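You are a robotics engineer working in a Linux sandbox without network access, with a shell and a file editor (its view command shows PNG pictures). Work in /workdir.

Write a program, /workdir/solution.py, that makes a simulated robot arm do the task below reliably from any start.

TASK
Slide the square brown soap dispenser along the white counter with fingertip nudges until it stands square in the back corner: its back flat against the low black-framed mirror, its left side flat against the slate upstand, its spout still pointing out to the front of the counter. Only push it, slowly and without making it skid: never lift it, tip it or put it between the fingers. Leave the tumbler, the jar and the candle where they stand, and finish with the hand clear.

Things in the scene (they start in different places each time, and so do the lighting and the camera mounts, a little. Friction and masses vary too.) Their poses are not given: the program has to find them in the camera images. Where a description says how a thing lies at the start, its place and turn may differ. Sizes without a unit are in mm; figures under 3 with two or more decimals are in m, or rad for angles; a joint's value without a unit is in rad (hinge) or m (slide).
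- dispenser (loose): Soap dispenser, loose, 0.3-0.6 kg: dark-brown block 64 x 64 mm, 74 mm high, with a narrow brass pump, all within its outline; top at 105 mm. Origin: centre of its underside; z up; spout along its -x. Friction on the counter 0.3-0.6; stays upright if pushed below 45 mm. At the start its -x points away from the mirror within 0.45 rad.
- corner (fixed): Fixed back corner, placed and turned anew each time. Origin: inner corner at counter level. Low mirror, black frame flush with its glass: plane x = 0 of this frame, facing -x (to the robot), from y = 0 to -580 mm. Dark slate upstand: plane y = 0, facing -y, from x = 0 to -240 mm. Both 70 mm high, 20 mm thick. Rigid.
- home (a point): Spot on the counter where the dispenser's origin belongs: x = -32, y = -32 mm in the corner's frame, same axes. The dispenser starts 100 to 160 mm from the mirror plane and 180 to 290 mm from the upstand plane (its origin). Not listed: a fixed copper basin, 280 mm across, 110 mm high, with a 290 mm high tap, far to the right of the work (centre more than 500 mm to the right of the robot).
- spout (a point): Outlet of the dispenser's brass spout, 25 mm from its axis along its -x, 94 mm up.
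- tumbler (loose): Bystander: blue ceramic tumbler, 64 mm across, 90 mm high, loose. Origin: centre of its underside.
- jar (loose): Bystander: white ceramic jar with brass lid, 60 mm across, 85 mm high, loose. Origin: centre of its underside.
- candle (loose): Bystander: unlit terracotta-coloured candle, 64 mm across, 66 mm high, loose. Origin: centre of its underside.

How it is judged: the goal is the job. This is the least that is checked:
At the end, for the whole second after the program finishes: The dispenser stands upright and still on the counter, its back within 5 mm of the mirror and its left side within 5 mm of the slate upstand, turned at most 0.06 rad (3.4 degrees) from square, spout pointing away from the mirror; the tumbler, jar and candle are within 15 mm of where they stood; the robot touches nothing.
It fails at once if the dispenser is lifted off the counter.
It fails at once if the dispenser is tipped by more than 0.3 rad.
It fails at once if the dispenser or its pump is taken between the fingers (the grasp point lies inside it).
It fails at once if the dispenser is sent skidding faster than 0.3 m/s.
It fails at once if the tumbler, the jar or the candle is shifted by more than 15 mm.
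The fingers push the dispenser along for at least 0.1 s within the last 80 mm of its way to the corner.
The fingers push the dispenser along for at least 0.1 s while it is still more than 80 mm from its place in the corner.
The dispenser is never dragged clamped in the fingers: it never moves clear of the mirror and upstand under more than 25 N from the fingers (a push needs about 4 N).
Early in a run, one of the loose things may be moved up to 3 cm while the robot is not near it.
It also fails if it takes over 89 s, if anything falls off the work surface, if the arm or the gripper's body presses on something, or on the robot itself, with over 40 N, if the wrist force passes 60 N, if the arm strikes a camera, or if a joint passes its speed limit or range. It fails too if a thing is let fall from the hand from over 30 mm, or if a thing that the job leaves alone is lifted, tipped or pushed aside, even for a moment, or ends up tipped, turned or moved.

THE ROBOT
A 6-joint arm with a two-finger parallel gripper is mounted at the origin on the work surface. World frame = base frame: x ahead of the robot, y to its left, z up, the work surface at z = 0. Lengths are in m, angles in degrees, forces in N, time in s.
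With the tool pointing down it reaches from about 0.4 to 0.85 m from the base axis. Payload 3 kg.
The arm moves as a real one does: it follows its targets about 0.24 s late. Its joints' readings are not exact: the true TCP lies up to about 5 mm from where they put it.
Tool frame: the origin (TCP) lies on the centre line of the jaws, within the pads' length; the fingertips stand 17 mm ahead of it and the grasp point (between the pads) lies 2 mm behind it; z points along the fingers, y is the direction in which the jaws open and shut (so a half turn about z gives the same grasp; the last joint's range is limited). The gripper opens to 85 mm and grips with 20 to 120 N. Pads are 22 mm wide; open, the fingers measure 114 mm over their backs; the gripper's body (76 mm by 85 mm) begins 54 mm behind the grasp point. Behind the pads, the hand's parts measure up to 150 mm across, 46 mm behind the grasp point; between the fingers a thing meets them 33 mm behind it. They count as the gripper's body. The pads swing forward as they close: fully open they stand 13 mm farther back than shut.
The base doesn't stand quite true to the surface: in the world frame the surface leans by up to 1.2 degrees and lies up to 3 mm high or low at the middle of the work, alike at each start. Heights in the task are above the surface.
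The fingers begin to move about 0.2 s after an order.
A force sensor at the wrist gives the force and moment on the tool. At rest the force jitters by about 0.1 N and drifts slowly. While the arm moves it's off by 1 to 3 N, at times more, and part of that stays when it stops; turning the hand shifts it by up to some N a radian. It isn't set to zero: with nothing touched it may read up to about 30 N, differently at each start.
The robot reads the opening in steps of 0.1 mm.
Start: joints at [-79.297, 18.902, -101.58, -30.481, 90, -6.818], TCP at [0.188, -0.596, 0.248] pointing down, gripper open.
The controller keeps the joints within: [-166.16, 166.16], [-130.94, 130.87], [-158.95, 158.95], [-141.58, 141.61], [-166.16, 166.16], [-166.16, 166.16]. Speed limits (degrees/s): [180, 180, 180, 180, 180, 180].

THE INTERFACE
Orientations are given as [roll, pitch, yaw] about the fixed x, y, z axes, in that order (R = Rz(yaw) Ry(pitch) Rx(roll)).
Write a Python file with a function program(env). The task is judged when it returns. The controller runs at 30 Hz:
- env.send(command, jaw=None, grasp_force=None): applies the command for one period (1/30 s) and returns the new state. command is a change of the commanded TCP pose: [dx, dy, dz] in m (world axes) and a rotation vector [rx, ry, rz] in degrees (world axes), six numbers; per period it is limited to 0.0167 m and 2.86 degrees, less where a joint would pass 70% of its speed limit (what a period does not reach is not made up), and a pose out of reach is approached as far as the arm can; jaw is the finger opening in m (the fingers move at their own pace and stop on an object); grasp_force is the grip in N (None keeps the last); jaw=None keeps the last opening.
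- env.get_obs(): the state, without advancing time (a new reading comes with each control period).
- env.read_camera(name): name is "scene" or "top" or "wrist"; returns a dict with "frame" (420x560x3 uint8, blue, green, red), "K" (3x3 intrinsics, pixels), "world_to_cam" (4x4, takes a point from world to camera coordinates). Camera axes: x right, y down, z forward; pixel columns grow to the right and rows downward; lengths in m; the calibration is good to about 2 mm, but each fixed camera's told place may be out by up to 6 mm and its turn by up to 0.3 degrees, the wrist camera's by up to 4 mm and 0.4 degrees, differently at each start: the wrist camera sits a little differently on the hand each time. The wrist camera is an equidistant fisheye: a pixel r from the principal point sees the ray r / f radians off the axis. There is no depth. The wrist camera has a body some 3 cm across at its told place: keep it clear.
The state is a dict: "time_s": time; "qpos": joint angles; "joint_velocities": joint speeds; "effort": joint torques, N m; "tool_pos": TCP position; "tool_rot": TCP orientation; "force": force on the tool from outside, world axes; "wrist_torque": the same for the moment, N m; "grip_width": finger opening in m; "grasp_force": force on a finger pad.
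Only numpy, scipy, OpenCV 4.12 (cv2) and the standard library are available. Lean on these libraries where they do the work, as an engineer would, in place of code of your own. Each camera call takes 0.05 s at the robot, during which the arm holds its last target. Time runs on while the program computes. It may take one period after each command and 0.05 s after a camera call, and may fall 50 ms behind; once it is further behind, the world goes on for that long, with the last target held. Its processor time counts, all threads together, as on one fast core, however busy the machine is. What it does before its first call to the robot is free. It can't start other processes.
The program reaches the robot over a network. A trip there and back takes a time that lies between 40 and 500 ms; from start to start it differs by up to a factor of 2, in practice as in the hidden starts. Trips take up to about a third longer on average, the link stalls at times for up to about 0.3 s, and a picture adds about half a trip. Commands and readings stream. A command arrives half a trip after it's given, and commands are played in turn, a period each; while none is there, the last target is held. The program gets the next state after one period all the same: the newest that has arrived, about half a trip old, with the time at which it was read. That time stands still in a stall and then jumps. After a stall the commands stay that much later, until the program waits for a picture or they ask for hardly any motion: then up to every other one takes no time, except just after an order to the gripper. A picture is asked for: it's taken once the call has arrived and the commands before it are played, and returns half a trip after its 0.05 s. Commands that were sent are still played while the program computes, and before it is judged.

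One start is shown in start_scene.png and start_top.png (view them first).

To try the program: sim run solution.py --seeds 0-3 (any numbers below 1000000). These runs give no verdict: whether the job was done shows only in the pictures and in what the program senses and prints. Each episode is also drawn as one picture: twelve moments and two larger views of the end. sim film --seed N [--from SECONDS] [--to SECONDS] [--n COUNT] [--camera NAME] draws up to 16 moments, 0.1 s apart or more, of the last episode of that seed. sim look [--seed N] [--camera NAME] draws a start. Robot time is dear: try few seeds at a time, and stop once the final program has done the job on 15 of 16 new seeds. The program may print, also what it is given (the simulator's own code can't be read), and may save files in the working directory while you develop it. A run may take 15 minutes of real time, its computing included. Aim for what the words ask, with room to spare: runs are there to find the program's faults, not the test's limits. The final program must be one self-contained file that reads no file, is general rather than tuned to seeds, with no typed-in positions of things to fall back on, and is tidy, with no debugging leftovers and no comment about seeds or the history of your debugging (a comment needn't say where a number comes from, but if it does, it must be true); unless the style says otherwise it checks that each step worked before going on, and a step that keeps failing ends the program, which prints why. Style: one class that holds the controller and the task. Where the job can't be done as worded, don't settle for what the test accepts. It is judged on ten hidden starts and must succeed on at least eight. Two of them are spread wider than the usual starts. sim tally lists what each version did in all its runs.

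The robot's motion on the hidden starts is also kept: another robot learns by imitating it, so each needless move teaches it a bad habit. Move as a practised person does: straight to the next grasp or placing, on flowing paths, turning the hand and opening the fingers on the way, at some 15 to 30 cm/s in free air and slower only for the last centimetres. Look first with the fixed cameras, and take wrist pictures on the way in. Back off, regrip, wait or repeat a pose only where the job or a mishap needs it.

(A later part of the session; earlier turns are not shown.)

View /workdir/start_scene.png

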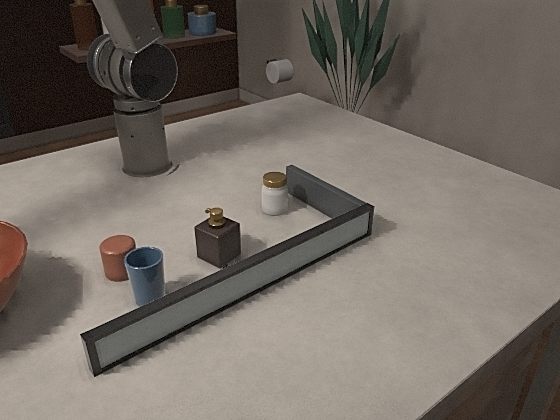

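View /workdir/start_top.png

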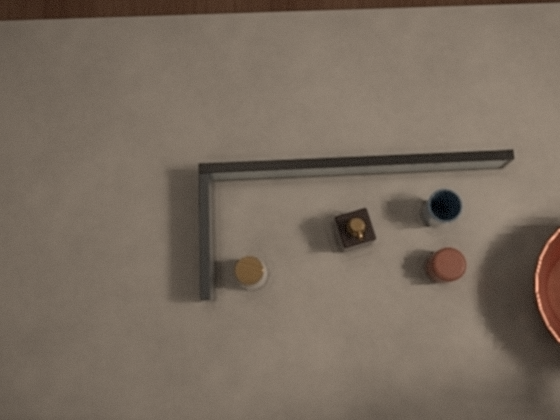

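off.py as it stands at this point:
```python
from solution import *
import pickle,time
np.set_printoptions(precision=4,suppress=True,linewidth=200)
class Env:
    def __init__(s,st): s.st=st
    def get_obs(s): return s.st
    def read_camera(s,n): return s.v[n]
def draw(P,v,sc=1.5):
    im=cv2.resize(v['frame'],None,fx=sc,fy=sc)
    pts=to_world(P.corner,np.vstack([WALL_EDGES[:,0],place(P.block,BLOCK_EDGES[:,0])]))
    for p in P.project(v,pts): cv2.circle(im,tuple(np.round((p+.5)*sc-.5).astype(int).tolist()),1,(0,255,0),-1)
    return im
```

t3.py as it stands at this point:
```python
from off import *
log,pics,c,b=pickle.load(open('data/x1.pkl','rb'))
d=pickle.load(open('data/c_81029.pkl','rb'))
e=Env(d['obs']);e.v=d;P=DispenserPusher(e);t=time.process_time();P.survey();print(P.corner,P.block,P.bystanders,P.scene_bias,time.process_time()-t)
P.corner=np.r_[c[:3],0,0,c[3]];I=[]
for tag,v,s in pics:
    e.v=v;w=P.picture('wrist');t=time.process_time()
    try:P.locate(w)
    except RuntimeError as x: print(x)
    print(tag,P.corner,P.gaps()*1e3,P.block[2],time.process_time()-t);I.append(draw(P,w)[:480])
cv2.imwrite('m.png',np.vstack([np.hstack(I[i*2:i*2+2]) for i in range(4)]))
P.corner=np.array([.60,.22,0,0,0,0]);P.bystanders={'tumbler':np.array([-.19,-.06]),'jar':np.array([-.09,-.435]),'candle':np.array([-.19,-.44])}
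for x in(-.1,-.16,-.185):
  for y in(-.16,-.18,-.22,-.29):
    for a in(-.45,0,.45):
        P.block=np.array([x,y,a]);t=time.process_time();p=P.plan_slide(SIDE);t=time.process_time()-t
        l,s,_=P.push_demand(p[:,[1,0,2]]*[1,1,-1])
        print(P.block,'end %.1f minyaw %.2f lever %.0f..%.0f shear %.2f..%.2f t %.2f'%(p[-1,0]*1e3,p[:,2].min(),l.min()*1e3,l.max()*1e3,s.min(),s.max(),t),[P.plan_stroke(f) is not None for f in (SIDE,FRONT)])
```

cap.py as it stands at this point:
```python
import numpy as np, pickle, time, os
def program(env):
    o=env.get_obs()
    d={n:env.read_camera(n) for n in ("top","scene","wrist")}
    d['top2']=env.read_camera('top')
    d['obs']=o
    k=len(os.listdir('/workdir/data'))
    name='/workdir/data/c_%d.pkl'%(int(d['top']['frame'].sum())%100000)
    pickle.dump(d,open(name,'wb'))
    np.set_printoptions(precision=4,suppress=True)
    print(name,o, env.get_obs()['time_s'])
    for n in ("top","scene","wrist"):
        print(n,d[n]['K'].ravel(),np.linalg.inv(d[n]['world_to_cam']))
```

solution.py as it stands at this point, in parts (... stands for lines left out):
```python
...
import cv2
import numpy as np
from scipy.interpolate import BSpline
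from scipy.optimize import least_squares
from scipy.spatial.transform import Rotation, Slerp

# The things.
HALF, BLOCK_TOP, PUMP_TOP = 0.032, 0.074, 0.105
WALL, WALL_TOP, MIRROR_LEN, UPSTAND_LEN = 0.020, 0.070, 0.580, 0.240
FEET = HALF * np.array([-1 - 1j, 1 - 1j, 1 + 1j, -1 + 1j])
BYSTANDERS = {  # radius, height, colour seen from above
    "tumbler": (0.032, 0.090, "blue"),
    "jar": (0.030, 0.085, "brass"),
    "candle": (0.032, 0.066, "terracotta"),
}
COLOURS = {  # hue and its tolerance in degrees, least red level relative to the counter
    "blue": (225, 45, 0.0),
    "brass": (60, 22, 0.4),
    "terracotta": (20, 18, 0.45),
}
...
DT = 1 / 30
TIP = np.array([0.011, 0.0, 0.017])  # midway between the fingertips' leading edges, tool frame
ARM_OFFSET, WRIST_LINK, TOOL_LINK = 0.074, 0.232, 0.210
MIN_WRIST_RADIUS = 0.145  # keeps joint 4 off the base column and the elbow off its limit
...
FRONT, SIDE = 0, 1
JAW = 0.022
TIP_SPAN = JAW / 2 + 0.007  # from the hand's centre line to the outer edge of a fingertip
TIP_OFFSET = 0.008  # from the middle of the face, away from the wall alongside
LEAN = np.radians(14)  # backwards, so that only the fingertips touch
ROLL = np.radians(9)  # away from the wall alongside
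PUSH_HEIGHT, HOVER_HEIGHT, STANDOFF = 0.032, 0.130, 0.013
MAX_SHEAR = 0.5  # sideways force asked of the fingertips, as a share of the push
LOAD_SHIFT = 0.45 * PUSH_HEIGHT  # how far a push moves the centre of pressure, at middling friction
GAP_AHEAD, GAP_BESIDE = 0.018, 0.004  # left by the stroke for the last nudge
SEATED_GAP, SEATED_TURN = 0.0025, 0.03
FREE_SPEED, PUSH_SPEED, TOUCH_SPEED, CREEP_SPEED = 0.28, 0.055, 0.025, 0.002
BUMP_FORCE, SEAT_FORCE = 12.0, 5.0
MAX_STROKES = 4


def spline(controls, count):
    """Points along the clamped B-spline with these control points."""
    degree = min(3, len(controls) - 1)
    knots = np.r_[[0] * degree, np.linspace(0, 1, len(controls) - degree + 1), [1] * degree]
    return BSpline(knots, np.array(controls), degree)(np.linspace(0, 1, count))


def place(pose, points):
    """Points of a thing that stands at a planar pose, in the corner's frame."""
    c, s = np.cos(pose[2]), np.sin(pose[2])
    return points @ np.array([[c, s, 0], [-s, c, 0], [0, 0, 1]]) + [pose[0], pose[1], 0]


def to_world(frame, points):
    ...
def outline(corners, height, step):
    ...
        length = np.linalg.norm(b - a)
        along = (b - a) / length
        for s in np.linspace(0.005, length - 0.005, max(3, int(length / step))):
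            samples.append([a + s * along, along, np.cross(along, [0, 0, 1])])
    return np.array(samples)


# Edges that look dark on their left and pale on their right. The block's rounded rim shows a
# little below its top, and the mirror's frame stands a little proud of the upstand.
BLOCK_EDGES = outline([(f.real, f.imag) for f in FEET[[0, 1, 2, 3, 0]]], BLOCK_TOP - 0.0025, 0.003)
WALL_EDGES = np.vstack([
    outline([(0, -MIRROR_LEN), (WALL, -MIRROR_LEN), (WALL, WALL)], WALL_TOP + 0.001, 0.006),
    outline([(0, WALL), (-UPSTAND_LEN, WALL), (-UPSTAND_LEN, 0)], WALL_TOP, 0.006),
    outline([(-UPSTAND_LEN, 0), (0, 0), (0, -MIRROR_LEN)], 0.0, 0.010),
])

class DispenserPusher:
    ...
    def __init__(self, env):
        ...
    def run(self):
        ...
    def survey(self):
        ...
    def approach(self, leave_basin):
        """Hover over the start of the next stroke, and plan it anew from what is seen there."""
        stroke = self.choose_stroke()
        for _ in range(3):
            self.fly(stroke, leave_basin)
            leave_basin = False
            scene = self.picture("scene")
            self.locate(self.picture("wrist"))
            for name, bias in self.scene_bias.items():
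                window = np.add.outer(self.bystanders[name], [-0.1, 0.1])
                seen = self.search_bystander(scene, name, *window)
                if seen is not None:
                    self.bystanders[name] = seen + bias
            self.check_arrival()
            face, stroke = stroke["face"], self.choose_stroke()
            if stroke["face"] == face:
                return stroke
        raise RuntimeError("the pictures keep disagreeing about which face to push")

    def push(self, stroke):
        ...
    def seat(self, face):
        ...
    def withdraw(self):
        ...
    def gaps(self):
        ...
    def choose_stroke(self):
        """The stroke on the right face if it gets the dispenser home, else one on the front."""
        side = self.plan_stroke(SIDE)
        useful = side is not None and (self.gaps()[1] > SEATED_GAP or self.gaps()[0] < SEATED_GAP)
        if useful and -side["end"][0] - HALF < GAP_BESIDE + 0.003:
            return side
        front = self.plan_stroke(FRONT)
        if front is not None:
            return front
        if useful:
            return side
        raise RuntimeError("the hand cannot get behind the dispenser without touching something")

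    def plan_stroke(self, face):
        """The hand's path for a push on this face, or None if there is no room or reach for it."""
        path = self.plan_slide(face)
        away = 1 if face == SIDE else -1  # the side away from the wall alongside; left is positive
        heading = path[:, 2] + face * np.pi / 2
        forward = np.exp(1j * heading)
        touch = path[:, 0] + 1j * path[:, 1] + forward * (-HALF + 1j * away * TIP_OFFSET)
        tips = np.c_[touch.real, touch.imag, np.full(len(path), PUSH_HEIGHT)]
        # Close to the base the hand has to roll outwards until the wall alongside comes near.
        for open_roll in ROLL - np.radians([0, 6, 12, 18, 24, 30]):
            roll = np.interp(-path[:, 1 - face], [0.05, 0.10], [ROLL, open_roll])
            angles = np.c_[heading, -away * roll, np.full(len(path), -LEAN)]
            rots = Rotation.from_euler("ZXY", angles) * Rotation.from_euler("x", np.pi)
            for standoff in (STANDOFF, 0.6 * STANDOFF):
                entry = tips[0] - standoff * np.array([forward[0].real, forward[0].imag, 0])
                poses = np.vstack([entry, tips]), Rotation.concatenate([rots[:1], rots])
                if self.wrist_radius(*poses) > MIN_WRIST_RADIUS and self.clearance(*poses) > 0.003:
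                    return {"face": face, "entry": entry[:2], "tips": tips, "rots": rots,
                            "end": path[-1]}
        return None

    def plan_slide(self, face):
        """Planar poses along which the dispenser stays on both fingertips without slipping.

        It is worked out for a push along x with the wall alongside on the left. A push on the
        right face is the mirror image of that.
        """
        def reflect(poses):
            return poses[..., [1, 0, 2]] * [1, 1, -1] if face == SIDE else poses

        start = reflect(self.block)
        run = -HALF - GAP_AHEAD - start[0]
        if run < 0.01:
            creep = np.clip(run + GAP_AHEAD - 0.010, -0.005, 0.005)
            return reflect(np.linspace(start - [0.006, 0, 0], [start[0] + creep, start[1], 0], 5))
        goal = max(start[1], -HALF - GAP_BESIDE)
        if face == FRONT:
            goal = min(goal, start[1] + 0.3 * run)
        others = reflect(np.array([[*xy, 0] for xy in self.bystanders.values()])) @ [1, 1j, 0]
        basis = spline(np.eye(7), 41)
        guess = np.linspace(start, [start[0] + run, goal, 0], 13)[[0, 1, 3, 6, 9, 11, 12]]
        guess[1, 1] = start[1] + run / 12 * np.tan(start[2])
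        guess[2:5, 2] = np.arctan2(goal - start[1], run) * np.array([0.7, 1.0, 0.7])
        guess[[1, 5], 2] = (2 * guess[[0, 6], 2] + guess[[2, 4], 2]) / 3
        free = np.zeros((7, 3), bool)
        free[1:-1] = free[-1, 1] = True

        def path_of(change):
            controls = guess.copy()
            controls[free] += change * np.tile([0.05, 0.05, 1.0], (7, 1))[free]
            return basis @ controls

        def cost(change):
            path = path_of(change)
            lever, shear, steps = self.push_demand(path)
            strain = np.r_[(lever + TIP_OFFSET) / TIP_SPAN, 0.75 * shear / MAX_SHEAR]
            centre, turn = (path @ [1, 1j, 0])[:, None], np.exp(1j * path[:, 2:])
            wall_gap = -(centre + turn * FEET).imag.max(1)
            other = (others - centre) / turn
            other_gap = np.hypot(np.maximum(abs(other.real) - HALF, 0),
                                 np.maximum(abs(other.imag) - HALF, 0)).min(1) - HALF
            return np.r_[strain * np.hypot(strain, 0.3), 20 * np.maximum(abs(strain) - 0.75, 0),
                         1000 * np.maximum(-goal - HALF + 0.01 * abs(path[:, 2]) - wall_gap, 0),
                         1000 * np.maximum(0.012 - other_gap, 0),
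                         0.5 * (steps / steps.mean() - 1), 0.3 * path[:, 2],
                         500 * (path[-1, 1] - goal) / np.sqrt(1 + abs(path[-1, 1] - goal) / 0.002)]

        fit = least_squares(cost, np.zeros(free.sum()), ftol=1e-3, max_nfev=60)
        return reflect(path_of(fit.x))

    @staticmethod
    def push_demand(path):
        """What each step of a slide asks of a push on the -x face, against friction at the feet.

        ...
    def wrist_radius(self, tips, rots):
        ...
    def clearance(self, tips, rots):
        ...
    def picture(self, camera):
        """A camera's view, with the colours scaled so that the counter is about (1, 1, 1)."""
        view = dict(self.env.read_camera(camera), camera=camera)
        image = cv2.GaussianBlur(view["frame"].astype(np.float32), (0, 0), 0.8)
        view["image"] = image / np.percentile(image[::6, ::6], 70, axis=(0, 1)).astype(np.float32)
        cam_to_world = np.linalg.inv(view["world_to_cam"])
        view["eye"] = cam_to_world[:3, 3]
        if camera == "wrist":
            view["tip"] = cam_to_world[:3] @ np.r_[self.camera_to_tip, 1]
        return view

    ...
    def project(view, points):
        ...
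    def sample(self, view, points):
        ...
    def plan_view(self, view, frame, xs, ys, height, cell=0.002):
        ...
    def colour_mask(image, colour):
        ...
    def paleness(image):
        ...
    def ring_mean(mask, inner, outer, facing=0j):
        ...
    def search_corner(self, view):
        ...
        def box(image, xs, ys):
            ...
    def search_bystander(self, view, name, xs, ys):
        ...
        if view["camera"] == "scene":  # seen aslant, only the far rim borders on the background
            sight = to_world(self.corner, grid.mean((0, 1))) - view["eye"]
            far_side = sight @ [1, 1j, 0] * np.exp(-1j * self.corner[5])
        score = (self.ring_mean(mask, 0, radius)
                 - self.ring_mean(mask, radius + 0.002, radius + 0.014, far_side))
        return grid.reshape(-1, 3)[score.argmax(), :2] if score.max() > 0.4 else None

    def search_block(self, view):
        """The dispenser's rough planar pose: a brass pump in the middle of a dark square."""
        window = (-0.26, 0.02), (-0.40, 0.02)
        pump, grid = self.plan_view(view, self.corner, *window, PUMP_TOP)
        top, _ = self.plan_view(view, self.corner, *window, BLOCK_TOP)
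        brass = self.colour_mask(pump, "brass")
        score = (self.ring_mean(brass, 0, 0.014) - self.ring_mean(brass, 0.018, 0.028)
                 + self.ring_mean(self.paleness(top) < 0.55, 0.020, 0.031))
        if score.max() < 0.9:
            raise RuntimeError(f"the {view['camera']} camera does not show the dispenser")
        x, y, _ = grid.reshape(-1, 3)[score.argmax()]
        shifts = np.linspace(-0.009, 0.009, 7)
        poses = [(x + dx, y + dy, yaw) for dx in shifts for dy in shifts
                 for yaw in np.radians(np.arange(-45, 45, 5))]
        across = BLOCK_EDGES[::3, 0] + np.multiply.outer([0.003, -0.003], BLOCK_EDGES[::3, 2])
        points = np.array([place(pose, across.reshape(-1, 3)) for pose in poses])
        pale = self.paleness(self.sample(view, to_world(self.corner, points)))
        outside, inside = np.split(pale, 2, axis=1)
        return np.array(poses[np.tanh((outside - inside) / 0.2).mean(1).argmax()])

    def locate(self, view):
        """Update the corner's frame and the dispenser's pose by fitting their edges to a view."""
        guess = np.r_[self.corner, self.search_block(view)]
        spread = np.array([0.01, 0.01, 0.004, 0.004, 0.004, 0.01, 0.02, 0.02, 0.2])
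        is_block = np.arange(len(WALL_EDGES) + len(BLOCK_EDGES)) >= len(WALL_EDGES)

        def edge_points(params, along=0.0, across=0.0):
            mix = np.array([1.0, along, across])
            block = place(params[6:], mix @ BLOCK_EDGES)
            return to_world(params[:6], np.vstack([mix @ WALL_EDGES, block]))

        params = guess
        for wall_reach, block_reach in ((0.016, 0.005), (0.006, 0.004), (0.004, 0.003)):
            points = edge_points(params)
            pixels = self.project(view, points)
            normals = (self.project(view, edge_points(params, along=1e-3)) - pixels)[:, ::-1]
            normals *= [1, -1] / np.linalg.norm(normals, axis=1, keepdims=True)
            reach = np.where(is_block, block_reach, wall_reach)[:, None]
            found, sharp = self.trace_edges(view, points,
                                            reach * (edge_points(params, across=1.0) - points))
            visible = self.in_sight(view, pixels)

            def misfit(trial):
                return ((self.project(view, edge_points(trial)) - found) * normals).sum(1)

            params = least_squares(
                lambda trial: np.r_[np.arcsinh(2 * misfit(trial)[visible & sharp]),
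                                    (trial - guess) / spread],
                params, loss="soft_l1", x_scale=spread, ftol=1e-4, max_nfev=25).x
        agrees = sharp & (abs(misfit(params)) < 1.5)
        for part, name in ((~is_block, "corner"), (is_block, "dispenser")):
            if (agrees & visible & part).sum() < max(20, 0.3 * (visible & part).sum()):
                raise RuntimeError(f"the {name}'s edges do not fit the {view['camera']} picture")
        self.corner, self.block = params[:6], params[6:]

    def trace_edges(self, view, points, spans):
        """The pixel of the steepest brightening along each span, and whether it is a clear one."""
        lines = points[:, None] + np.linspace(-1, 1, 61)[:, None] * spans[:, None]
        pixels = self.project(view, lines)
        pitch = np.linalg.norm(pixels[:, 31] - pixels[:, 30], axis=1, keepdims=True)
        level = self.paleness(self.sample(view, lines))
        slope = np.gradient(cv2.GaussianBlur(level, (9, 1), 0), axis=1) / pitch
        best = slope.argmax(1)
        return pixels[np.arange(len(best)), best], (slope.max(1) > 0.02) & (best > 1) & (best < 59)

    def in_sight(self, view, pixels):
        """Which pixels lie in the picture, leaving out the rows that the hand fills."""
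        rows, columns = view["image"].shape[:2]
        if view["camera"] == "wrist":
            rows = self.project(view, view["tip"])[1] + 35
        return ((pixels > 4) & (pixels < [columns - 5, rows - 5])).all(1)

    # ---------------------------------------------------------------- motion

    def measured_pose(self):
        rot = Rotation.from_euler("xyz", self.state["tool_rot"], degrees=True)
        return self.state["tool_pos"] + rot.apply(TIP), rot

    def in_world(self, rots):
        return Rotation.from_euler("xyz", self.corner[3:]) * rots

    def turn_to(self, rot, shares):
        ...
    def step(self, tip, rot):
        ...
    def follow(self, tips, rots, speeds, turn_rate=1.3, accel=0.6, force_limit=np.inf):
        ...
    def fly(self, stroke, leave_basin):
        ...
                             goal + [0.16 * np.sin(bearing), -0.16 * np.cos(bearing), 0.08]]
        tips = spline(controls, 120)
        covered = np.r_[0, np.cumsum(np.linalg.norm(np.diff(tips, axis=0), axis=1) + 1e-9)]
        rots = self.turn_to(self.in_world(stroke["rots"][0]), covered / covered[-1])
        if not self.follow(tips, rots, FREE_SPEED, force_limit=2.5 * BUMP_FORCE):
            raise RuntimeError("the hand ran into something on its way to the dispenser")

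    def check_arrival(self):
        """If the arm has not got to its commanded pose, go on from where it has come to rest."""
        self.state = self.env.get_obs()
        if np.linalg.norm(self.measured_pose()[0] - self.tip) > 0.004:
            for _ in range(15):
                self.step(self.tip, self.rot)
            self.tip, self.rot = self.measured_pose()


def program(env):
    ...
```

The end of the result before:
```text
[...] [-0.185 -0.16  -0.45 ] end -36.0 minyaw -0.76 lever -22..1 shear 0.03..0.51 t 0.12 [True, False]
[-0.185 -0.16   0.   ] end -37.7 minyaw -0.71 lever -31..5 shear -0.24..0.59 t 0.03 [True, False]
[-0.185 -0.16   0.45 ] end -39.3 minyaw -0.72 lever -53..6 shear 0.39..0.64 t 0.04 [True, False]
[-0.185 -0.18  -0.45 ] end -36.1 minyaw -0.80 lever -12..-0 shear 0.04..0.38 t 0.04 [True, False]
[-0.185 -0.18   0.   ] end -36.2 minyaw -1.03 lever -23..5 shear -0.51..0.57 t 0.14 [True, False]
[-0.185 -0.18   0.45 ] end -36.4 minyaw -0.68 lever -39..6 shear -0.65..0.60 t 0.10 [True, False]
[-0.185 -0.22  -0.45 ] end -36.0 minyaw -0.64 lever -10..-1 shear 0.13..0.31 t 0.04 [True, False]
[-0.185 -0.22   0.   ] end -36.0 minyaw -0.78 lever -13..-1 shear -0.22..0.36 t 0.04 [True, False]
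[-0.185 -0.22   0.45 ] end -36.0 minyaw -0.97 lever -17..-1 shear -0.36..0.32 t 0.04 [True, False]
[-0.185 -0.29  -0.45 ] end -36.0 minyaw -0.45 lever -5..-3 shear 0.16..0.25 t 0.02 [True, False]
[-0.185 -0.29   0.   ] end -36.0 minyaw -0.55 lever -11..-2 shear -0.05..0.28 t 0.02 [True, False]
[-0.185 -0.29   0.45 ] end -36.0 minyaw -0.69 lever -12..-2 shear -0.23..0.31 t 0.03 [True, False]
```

```bash
cd /workdir; cat > ed.py <<'E'
s=open('/workdir/solution.py').read()
def rep(a,b):
    global s
    assert s.count(a)==1,(s.count(a),a)
    s=s.replace(a,b); open('/workdir/solution.py','w').write(s)
E
python3 - <<'E'
from ed import rep
rep("""        if useful and -side["end"][0] - HALF < GAP_BESIDE + 0.003:""","""        if useful and side["stable"] and -side["end"][0] - HALF < GAP_BESIDE + 0.003:""")
rep("path = self.plan_slide(face)","path, stable = self.plan_slide(face)")
rep(""""end": path[-1]}""",""""end": path[-1], "stable": stable}""")
rep("""            return reflect(np.linspace(start - [0.006, 0, 0], [start[0] + creep, start[1], 0], 5))""","""            path = np.linspace(start - [0.006, 0, 0], [start[0] + creep, start[1], 0], 5)
            return reflect(path), True""")
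rep("""        fit = least_squares(cost, np.zeros(free.sum()), ftol=1e-3, max_nfev=60)
        return reflect(path_of(fit.x))""","""        path = path_of(least_squares(cost, np.zeros(free.sum()), ftol=1e-3, max_nfev=60).x)
        lever, shear, _ = self.push_demand(path)
        stable = abs(lever + TIP_OFFSET).max() < TIP_SPAN and abs(shear).max() < 1.1 * MAX_SHEAR
        return reflect(path), stable""")
E
cat > hook.py <<'E'


import pickle,os
class Rec:
    def __init__(s,env): s.e=env;s.log=[];s.pics=[];s.P=None;s.o=env.get_obs()
    def get_obs(s): return s.e.get_obs()
    def send(s,c,**k):
        st=s.e.send(c,**k);s.log.append((s.P.tip,st));return st
    def read_camera(s,n):
        v=s.e.read_camera(n);s.pics.append((n,v,s.e.get_obs()['time_s'],s.P.corner,s.P.block));return v
class Dev(DispenserPusher):
    def locate(s,v,*a,**k):
        super().locate(v,*a,**k)
        loc=(v['tip']-s.corner[:3])@Rotation.from_euler('xyz',s.corner[3:]).as_matrix()*1e3 if 'tip' in v else np.zeros(3)
        print('%.1f'%s.env.get_obs()['time_s'],v['camera'],s.corner.round(4),'gaps',(s.gaps()*1e3).round(1),round(s.block[2],3),'tip',loc.round(1))
    def choose_stroke(s):
        k=super().choose_stroke();print('   plan',k['face'],k['stable'],k['end'].round(3),[(v*1e3).round().astype(int).tolist() for v in s.bystanders.values()],len(s.scene_bias));return k
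    def follow(s,*a,**k):
        r=super().follow(*a,**k)
        if not r: print('   BUMP',s.state['time_s'])
        return r
def program(env):
    np.set_printoptions(suppress=True)
    r=Rec(env);r.P=Dev(r)
    try: r.P.run()
    except RuntimeError as e: print('STOP',e)
    finally:
        f='/workdir/data/r%03d.pkl'%len(os.listdir('/workdir/data'));print(f)
        pickle.dump((r.o,r.log,r.pics,r.P.corner),open(f,'wb'))
E
cat > dev.sh <<'E'
cd /workdir; cat solution.py hook.py $2 > dev.py; sim run dev.py --seeds $1
E
sh dev.sh 0-3
```

```text
seed 0: ran (18.42 s, 0.31 s of it while the program computed)
  peaks (forces smoothed over 0.04 s; joint_speed as a share of its limit): {'wrist_N': 44.41, 'joint_speed': 0.22}
  printed:
    0.3 top [ 0.6532  0.1784 -0.0087 -0.0146  0.0289 -0.0807] gaps [ 95.9 155.1] -0.462 tip [0. 0. 0.]
       plan 1 True [-0.036 -0.05  -0.   ] [[-200, -456], [-172, -74], [-84, -444]] 3
    4.7 wrist [ 0.648   0.1765 -0.008  -0.0143  0.0195 -0.0752] gaps [ 96.7 158.9] -0.453 tip [-149.4 -224.   133.9]
       plan 1 True [-0.036 -0.05  -0.   ] [[-198, -452], [-170, -68], [-80, -442]] 3
    10.3 wrist [ 0.6527  0.1742 -0.0084 -0.0208  0.0192 -0.0812] gaps [13.  32.1] -0.044 tip [-52.9 -87.6  32.3]
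       BUMP 11.8417
    13.1 wrist [ 0.6433  0.1683  0.0037 -0.0327  0.022  -0.0783] gaps [-0.3 22.2] -0.017 tip [-28.5 -60.6  92.8]
    Stroke 1: -0.3 mm from the mirror, 22.2 mm from the upstand, turned -0.017 rad.
       plan 1 True [-0.032 -0.049 -0.   ] [[-198, -452], [-170, -68], [-80, -442]] 3
    14.4 wrist [ 0.6492  0.1718 -0.0088 -0.0309  0.0216 -0.0815] gaps [ 5.5 25.7] -0.032 tip [ -45.5 -108.4  142.8]
       plan 1 True [-0.037 -0.053 -0.   ] [[-184, -452], [-170, -68], [-72, -440]] 3
    STOP the dispenser's edges do not fit the wrist picture
    /workdir/data/r007.pkl
seed 1: stopped at 12.11 s: the force at the wrist passed 60 N (12.11 s, 0.23 s of it while the program computed)
  peaks (forces smoothed over 0.04 s; joint_speed as a share of its limit): {'wrist_N': 61.11, 'joint_speed': 0.33}
  printed:
    0.4 top [ 0.5605  0.2313 -0.0117 -0.0062  0.042   0.1385] gaps [ 95.5 255. ] 0.03 tip [0. 0. 0.]
       plan 1 True [-0.036 -0.05  -0.   ] [[-98, -448], [-186, -450], [-194, -52]] 3
    4.5 wrist [ 0.5574  0.2635 -0.0108 -0.017   0.0312  0.1371] gaps [ 98.3 301. ] 0.033 tip [-135.  -369.2  129. ]
       plan 1 True [-0.036 -0.05  -0.   ] [[-92, -484], [-180, -486], [-194, -84]] 3
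       BUMP 11.9083
    /workdir/data/r005.pkl
seed 2: ran (13.27 s, 0.57 s of it while the program computed)
  peaks (forces smoothed over 0.04 s; joint_speed as a share of its limit): {'wrist_N': 1.97, 'joint_speed': 0.24}
  printed:
    0.6 top [ 0.6753  0.186  -0.0084 -0.0197  0.0092 -0.0615] gaps [110.8 186.1] -0.303 tip [0. 0. 0.]
       plan 1 True [-0.036 -0.05  -0.   ] [[-80, -440], [-194, -446], [-190, -54]] 3
    5.6 wrist [ 0.6689  0.1601 -0.0087 -0.0174  0.0107 -0.0665] gaps [113.1 167.5] -0.315 tip [-157.8 -234.   132.3]
       plan 1 True [-0.036 -0.05  -0.   ] [[-76, -414], [-190, -420], [-186, -28]] 3
    STOP the dispenser's edges do not fit the wrist picture
    /workdir/data/r006.pkl
seed 3: ran (6.03 s, 0.19 s of it while the program computed)
  peaks (forces smoothed over 0.04 s; joint_speed as a share of its limit): {'wrist_N': 0.72, 'joint_speed': 0.34}
  printed:
    0.3 top [ 0.5568  0.2068 -0.0007 -0.0099 -0.2012  0.0564] gaps [ 83.2 249.9] 0.025 tip [0. 0. 0.]
       plan 1 True [-0.036 -0.05  -0.   ] [[-186, -54], [-200, -444], [-96, -448]] 3
    4.5 wrist [ 0.5398  0.2134 -0.0032 -0.012   0.003   0.0572] gaps [ 83.  251.7] 0.003 tip [-130.5 -337.7  106.9]
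    STOP the hand cannot get behind the dispenser without touching something
    /workdir/data/r004.pkl
seed 0 drawn, picture: /workdir/pics/film_7_0.png
seed 1 drawn, picture: /workdir/pics/film_7_1.png
seed 2 drawn, picture: /workdir/pics/film_7_2.png
seed 3 drawn, picture: /workdir/pics/film_7_3.png
4 run
```

```bash
cd /workdir; cat > rp.py <<'E'
from off import *
import sys
I=[]
for f in sys.argv[1:]:
    o,log,pics,c=pickle.load(open(f,'rb'));print(f)
    e=Env(o);e.v={p[0]:p[1] for p in pics[:3]};P=DispenserPusher(e);P.survey();print(' top',P.corner,P.gaps()*1e3,P.block[2].round(3))
    for n,v,t,_,b in pics[3:]:
        if n!='wrist': continue
        e.v={n:v};w=P.picture(n)
        try:P.locate(w)
        except RuntimeError as x: print(x)
        print(' %.1f'%t,P.corner,P.gaps()*1e3,P.block[2].round(3));I.append(draw(P,w,1)[:330])
while len(I)%3:I.append(I[0]*0)
cv2.imwrite('m.png',np.vstack([np.hstack(I[i*3:i*3+3]) for i in range(len(I)//3)]))
E
python3 rp.py data/r00[4-7].pkl
```

View /workdir/m.png

```text
data/r004.pkl
 top [ 0.5568  0.2068 -0.0007 -0.0099 -0.2012  0.0564] [ 83.1565 249.8787] 0.025
 4.5 [ 0.5398  0.2134 -0.0032 -0.012   0.003   0.0572] [ 83.0059 251.6592] 0.003
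data/r005.pkl
 top [ 0.5605  0.2313 -0.0117 -0.0062  0.042   0.1385] [ 95.5154 255.0468] 0.03
 4.5 [ 0.5574  0.2635 -0.0108 -0.017   0.0312  0.1371] [ 98.3309 300.9898] 0.033
data/r006.pkl
 top [ 0.6753  0.186  -0.0084 -0.0197  0.0092 -0.0615] [110.81   186.1045] -0.303
 5.5 [ 0.6689  0.1601 -0.0087 -0.0174  0.0107 -0.0665] [113.0822 167.4966] -0.315
the dispenser's edges do not fit the wrist picture
 11.7 [ 0.6689  0.1601 -0.0087 -0.0174  0.0107 -0.0665] [113.0822 167.4966] -0.315
data/r007.pkl
 top [ 0.6532  0.1784 -0.0087 -0.0146  0.0289 -0.0807] [ 95.8697 155.0891] -0.462
 4.7 [ 0.648   0.1765 -0.008  -0.0143  0.0195 -0.0752] [ 96.6903 158.9348] -0.453
 10.3 [ 0.6527  0.1742 -0.0084 -0.0208  0.0192 -0.0812] [13.0214 32.1037] -0.044
 13.1 [ 0.6433  0.1683  0.0037 -0.0327  0.022  -0.0783] [-0.2761 22.2317] -0.017
 14.4 [ 0.6492  0.1718 -0.0088 -0.0309  0.0216 -0.0815] [ 5.478  25.6507] -0.032
the dispenser's edges do not fit the wrist picture
 17.0 [ 0.6492  0.1718 -0.0088 -0.0309  0.0216 -0.0815] [ 5.478  25.6507] -0.032
```

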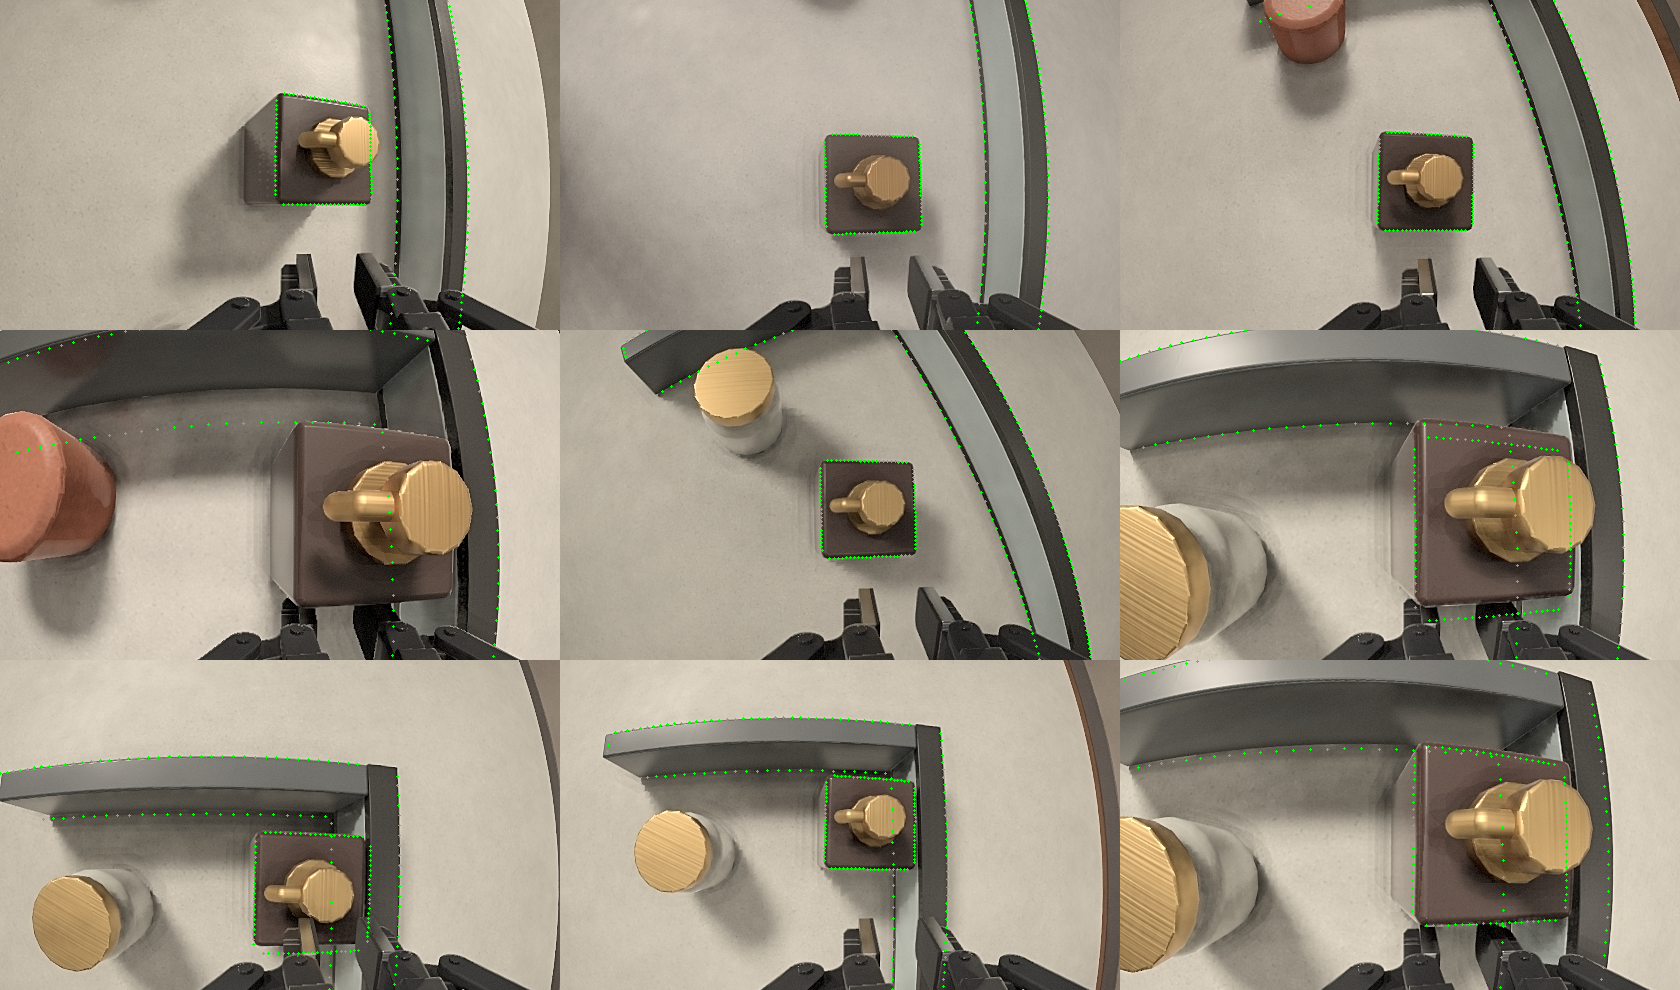

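```bash
cd /workdir; python3 - <<'E'
import ed
from ed import rep
s=ed.s
a=s.index("    def search_block");b=s.index("    def in_sight")
rep(s[a:b],'''    def search_block(self, view):
        """The dispenser's rough planar pose: a brass pump in the middle of a dark square."""
        window = (-0.26, 0.02), (-0.40, 0.02)
        pump, grid = self.plan_view(view, self.corner, *window, PUMP_TOP - 0.008)
        top, _ = self.plan_view(view, self.corner, *window, RIM_HEIGHT)
        brass = self.colour_mask(pump, "brass")
        score = (self.ring_mean(brass, 0, 0.018) - self.ring_mean(brass, 0.020, 0.028)
                 + 0.5 * self.ring_mean(self.paleness(top) < 0.55, 0.020, 0.031))
        if score.max() < 0.6:
            raise RuntimeError(f"the {view['camera']} camera does not show the dispenser")
        x, y, _ = grid.reshape(-1, 3)[score.argmax()]

        # Slide a square's four edges over 2 mm cells about the pump, at each turn.
        cells = np.arange(-24, 25) * 0.002
        patch = np.stack(np.meshgrid(cells, cells, RIM_HEIGHT, indexing="ij"), -1)[:, :, 0]
        edges = np.zeros((33, 33), np.float32)
        edges[0], edges[-1] = -1, 1
        matches = []
        for yaw in np.radians(np.arange(-45, 45, 3)):
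            points = place((x, y, yaw), patch)
            pale = self.paleness(self.sample(view, to_world(self.corner, points)))
            score = sum(cv2.matchTemplate(np.tanh(slope / 0.08), kernel, cv2.TM_CCORR)
                        for slope, kernel in zip(np.gradient(pale), (edges, edges.T.copy())))
            centre = points[16:-16, 16:-16].reshape(-1, 3)[score.argmax()]
            matches.append((score.max(), centre[0], centre[1], yaw))
        return np.array(max(matches)[1:])

    def locate(self, view):
        """Update the corner's frame and the dispenser's pose by fitting their edges to a view."""
        spread = np.array([0.006, 0.006, 0.006, 0.008, 0.008, 0.008])
        self.corner, walls_fit = self.fit_edges(
            view, lambda frame, mix: to_world(frame, mix @ WALL_EDGES),
            self.corner, spread, (0.018, 0.008, 0.004))
        self.block, block_fits = self.fit_edges(
            view, lambda pose, mix: to_world(self.corner, place(pose, mix @ BLOCK_EDGES)),
            self.search_block(view), np.array([0.01, 0.01, 0.2]), (0.004, 0.003))
        if not (walls_fit and block_fits):
            name = "dispenser" if walls_fit else "corner"
            raise RuntimeError(f"the {name}'s edges do not fit the {view['camera']} picture")

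    def fit_edges(self, view, model, guess, spread, reaches):
        """The parameters near a guess that lay a model's edges on a view's, and whether they do.

        model(params, (1, a, b)) gives its edge points, moved by a along and by b across the edge.
        """
        params = guess
        for reach in reaches:
            inner, outer = (model(params, np.array([1, 0, side * reach])) for side in (-1, 1))
            found, sharp = self.trace_edges(view, inner, outer)
            visible = self.in_sight(view, inner) & self.in_sight(view, outer)
            rays = unit(found - view["eye"])

            def misfit(trial):
                """Pixels from each found edge point to the model's edge."""
                ends = [model(trial, np.array([1, along, 0])) - view["eye"] for along in (0, 1)]
                return view["K"][0, 0] * (unit(np.cross(*ends)) * rays).sum(1)

            def cost(trial):
                error = misfit(trial)[visible & sharp]
                error = np.sign(error) * np.sqrt(np.log1p(error ** 2))
                return np.r_[0.5 * error, (trial - guess) / spread]

            params = least_squares(cost, params, x_scale=spread, ftol=1e-4, max_nfev=30).x
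        agreeing = (visible & sharp & (abs(misfit(params)) < 2)).sum()
        return params, agreeing >= max(20, 0.3 * visible.sum())

    def trace_edges(self, view, inner, outer):
        """The point of steepest paling from each inner to outer point, and whether it is clear."""
        lines = np.linspace(inner, outer, 61, axis=1)
        pitch = np.linalg.norm(self.project(view, outer) - self.project(view, inner), axis=1) / 60
        pale = self.paleness(self.sample(view, lines))
        slope = np.gradient(cv2.GaussianBlur(pale, (9, 1), 0), axis=1) / pitch[:, None]
        best = slope.argmax(1)
        return lines[np.arange(len(best)), best], (slope.max(1) > 0.02) & (best > 1) & (best < 59)

''')
rep('''    def in_sight(self, view, pixels):
        """Which pixels lie in the picture, leaving out the rows that the hand fills."""
''','''    def in_sight(self, view, points):
        """Which points lie in the picture, leaving out the rows that the hand fills."""
        pixels = self.project(view, points)
''')
rep('''def place(pose''','''def unit(vectors):
    return vectors / np.linalg.norm(vectors, axis=-1, keepdims=True)


def place(pose''')
rep("BLOCK_TOP - 0.0025, 0.003","RIM_HEIGHT, 0.003")
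rep("""WALL, WALL_TOP, MIRROR_LEN, UPSTAND_LEN =""","""RIM_HEIGHT = BLOCK_TOP - 0.0025  # where the block's rounded top edges show
WALL, WALL_TOP, MIRROR_LEN, UPSTAND_LEN =""")
rep("""The block's rounded rim shows a
# little below its top, and the mirror's frame stands a little proud of the upstand.""","""The mirror's frame stands a little
# proud of the upstand.""")
rep("0.018, 0.004  # left","0.024, 0.004  # left")
s=ed.s
a=s.index("    def check_arrival");b=s.index("\n\ndef program")
rep(s[a:b],'''    def arrive(self):
        """Let the arm catch up with its command. If it cannot, go on from where it has stopped."""
        self.state = self.env.get_obs()
        for _ in range(45):
            if np.linalg.norm(self.measured_pose()[0] - self.tip) < 0.003:
                return
            self.step(self.tip, self.rot)
        self.tip, self.rot = self.measured_pose()
''')
rep("            self.check_arrival()\n","")
rep('''        view = dict(self.env.read_camera(camera)''','''        if camera == "wrist":
            self.arrive()
        view = dict(self.env.read_camera(camera)''')
E
cat >> off.py <<'E'
DispenserPusher.arrive=lambda s:None
E
export OMP_NUM_THREADS=1 OPENBLAS_NUM_THREADS=1; python3 t3.py | head -10; python3 rp.py data/r00[4-7].pkl
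```

View /workdir/m.png

```text
[ 0.6519  0.1789 -0.0006 -0.0028  0.0088 -0.0772] [-0.1261 -0.1858 -0.458 ] {'tumbler': array([-0.198, -0.454]), 'jar': array([-0.17 , -0.072]), 'candle': array([-0.082, -0.444])} {'tumbler': array([ 0.022, -0.   ]), 'jar': array([ 0.02, -0.01]), 'candle': array([ 0.014, -0.002])} 0.41324835400000004
hover [ 0.5817  0.2692 -0.0053 -0.0051  0.0072 -0.0699] [ 71.0088 187.5025] -0.002564756737787452 0.1326390289999999
low [ 0.5818  0.2699 -0.0041 -0.007   0.0107 -0.071 ] [ 70.7697 187.5272] 0.0025043754547818407 0.11759084599999992
near1 [ 0.5823  0.2703 -0.0051 -0.0099  0.0109 -0.0743] [  0.1186 185.9121] -0.0008596510394503242 0.11055887900000005
touch1 [ 0.5827  0.271  -0.0057 -0.0135  0.0108 -0.076 ] [ -0.6143 186.9644] -0.005861379512528157 0.1398217340000001
side [ 0.5878  0.2706 -0.0076 -0.0128  0.0099 -0.0749] [  1.3027 187.1757] 0.005779052899450123 0.11680135399999991
near2 [ 0.5914  0.2714 -0.0104 -0.0118  0.0128 -0.0779] [ 6.0949 19.5978] 0.006472045960698067 0.11158754400000026
touch2 [ 0.5908  0.2704 -0.0096 -0.012   0.0142 -0.0785] [ 4.9537 -0.9717] 0.003225205645407215 0.11700622999999988
end [ 0.5906  0.2702 -0.0102 -0.0095  0.015  -0.0789] [ 1.0504 -0.0089] 0.009279122327982912 0.11280424200000017
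data/r004.pkl
 top [ 0.5409  0.2042  0.0014 -0.0029  0.0117  0.0567] [ 82.7377 244.1932] 0.01
 4.5 [ 0.5406  0.2042 -0.0037 -0.0053  0.0109  0.0602] [ 84.1215 241.3611] 0.006
data/r005.pkl
 top [ 0.5597  0.2306 -0.0018 -0.0034  0.0115  0.1387] [ 93.1675 253.3593] 0.036
 4.5 [ 0.5592  0.2305 -0.0058 -0.0056  0.0104  0.1426] [ 95.369  266.4366] 0.029
data/r006.pkl
 top [ 0.674   0.1863 -0.0018 -0.0078  0.0035 -0.0592] [110.3824 185.009 ] -0.316
 5.5 [ 0.6692  0.1866 -0.0082 -0.0084  0.0027 -0.0585] [112.4083 192.1287] -0.322
 11.7 [ 0.6703  0.1822 -0.0082 -0.0122  0.0064 -0.0627] [ 8.9999 49.3205] -0.076
data/r007.pkl
 top [ 0.6519  0.1789 -0.0006 -0.0028  0.0088 -0.0772] [ 94.1356 153.7631] -0.458
 4.7 [ 0.6466  0.1768 -0.0052 -0.0085  0.009  -0.0719] [ 95.1192 158.2889] -0.455
 10.3 [ 0.6498  0.1744 -0.0052 -0.0126  0.0118 -0.0763] [ 9.9615 25.5207] -0.046
 13.1 [ 0.6428  0.1684  0.0058 -0.0214  0.0159 -0.0784] [-1.0336  9.2587] 0.0
 14.4 [ 0.6474  0.1703 -0.0036 -0.024   0.0147 -0.0816] [ 3.9936 23.243 ] -0.046
 17.0 [ 0.6449  0.1723 -0.0008 -0.0245  0.0157 -0.0827] [ 0.9741 26.6666] -0.026
Traceback (most recent call last):
  File "/workdir/t3.py", line 17, in <module>
    l,s,_=P.push_demand(p[:,[1,0,2]]*[1,1,-1])
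                        ~^^^^^^^^^^^
TypeError: tuple indices must be integers or slices, not tuple
```

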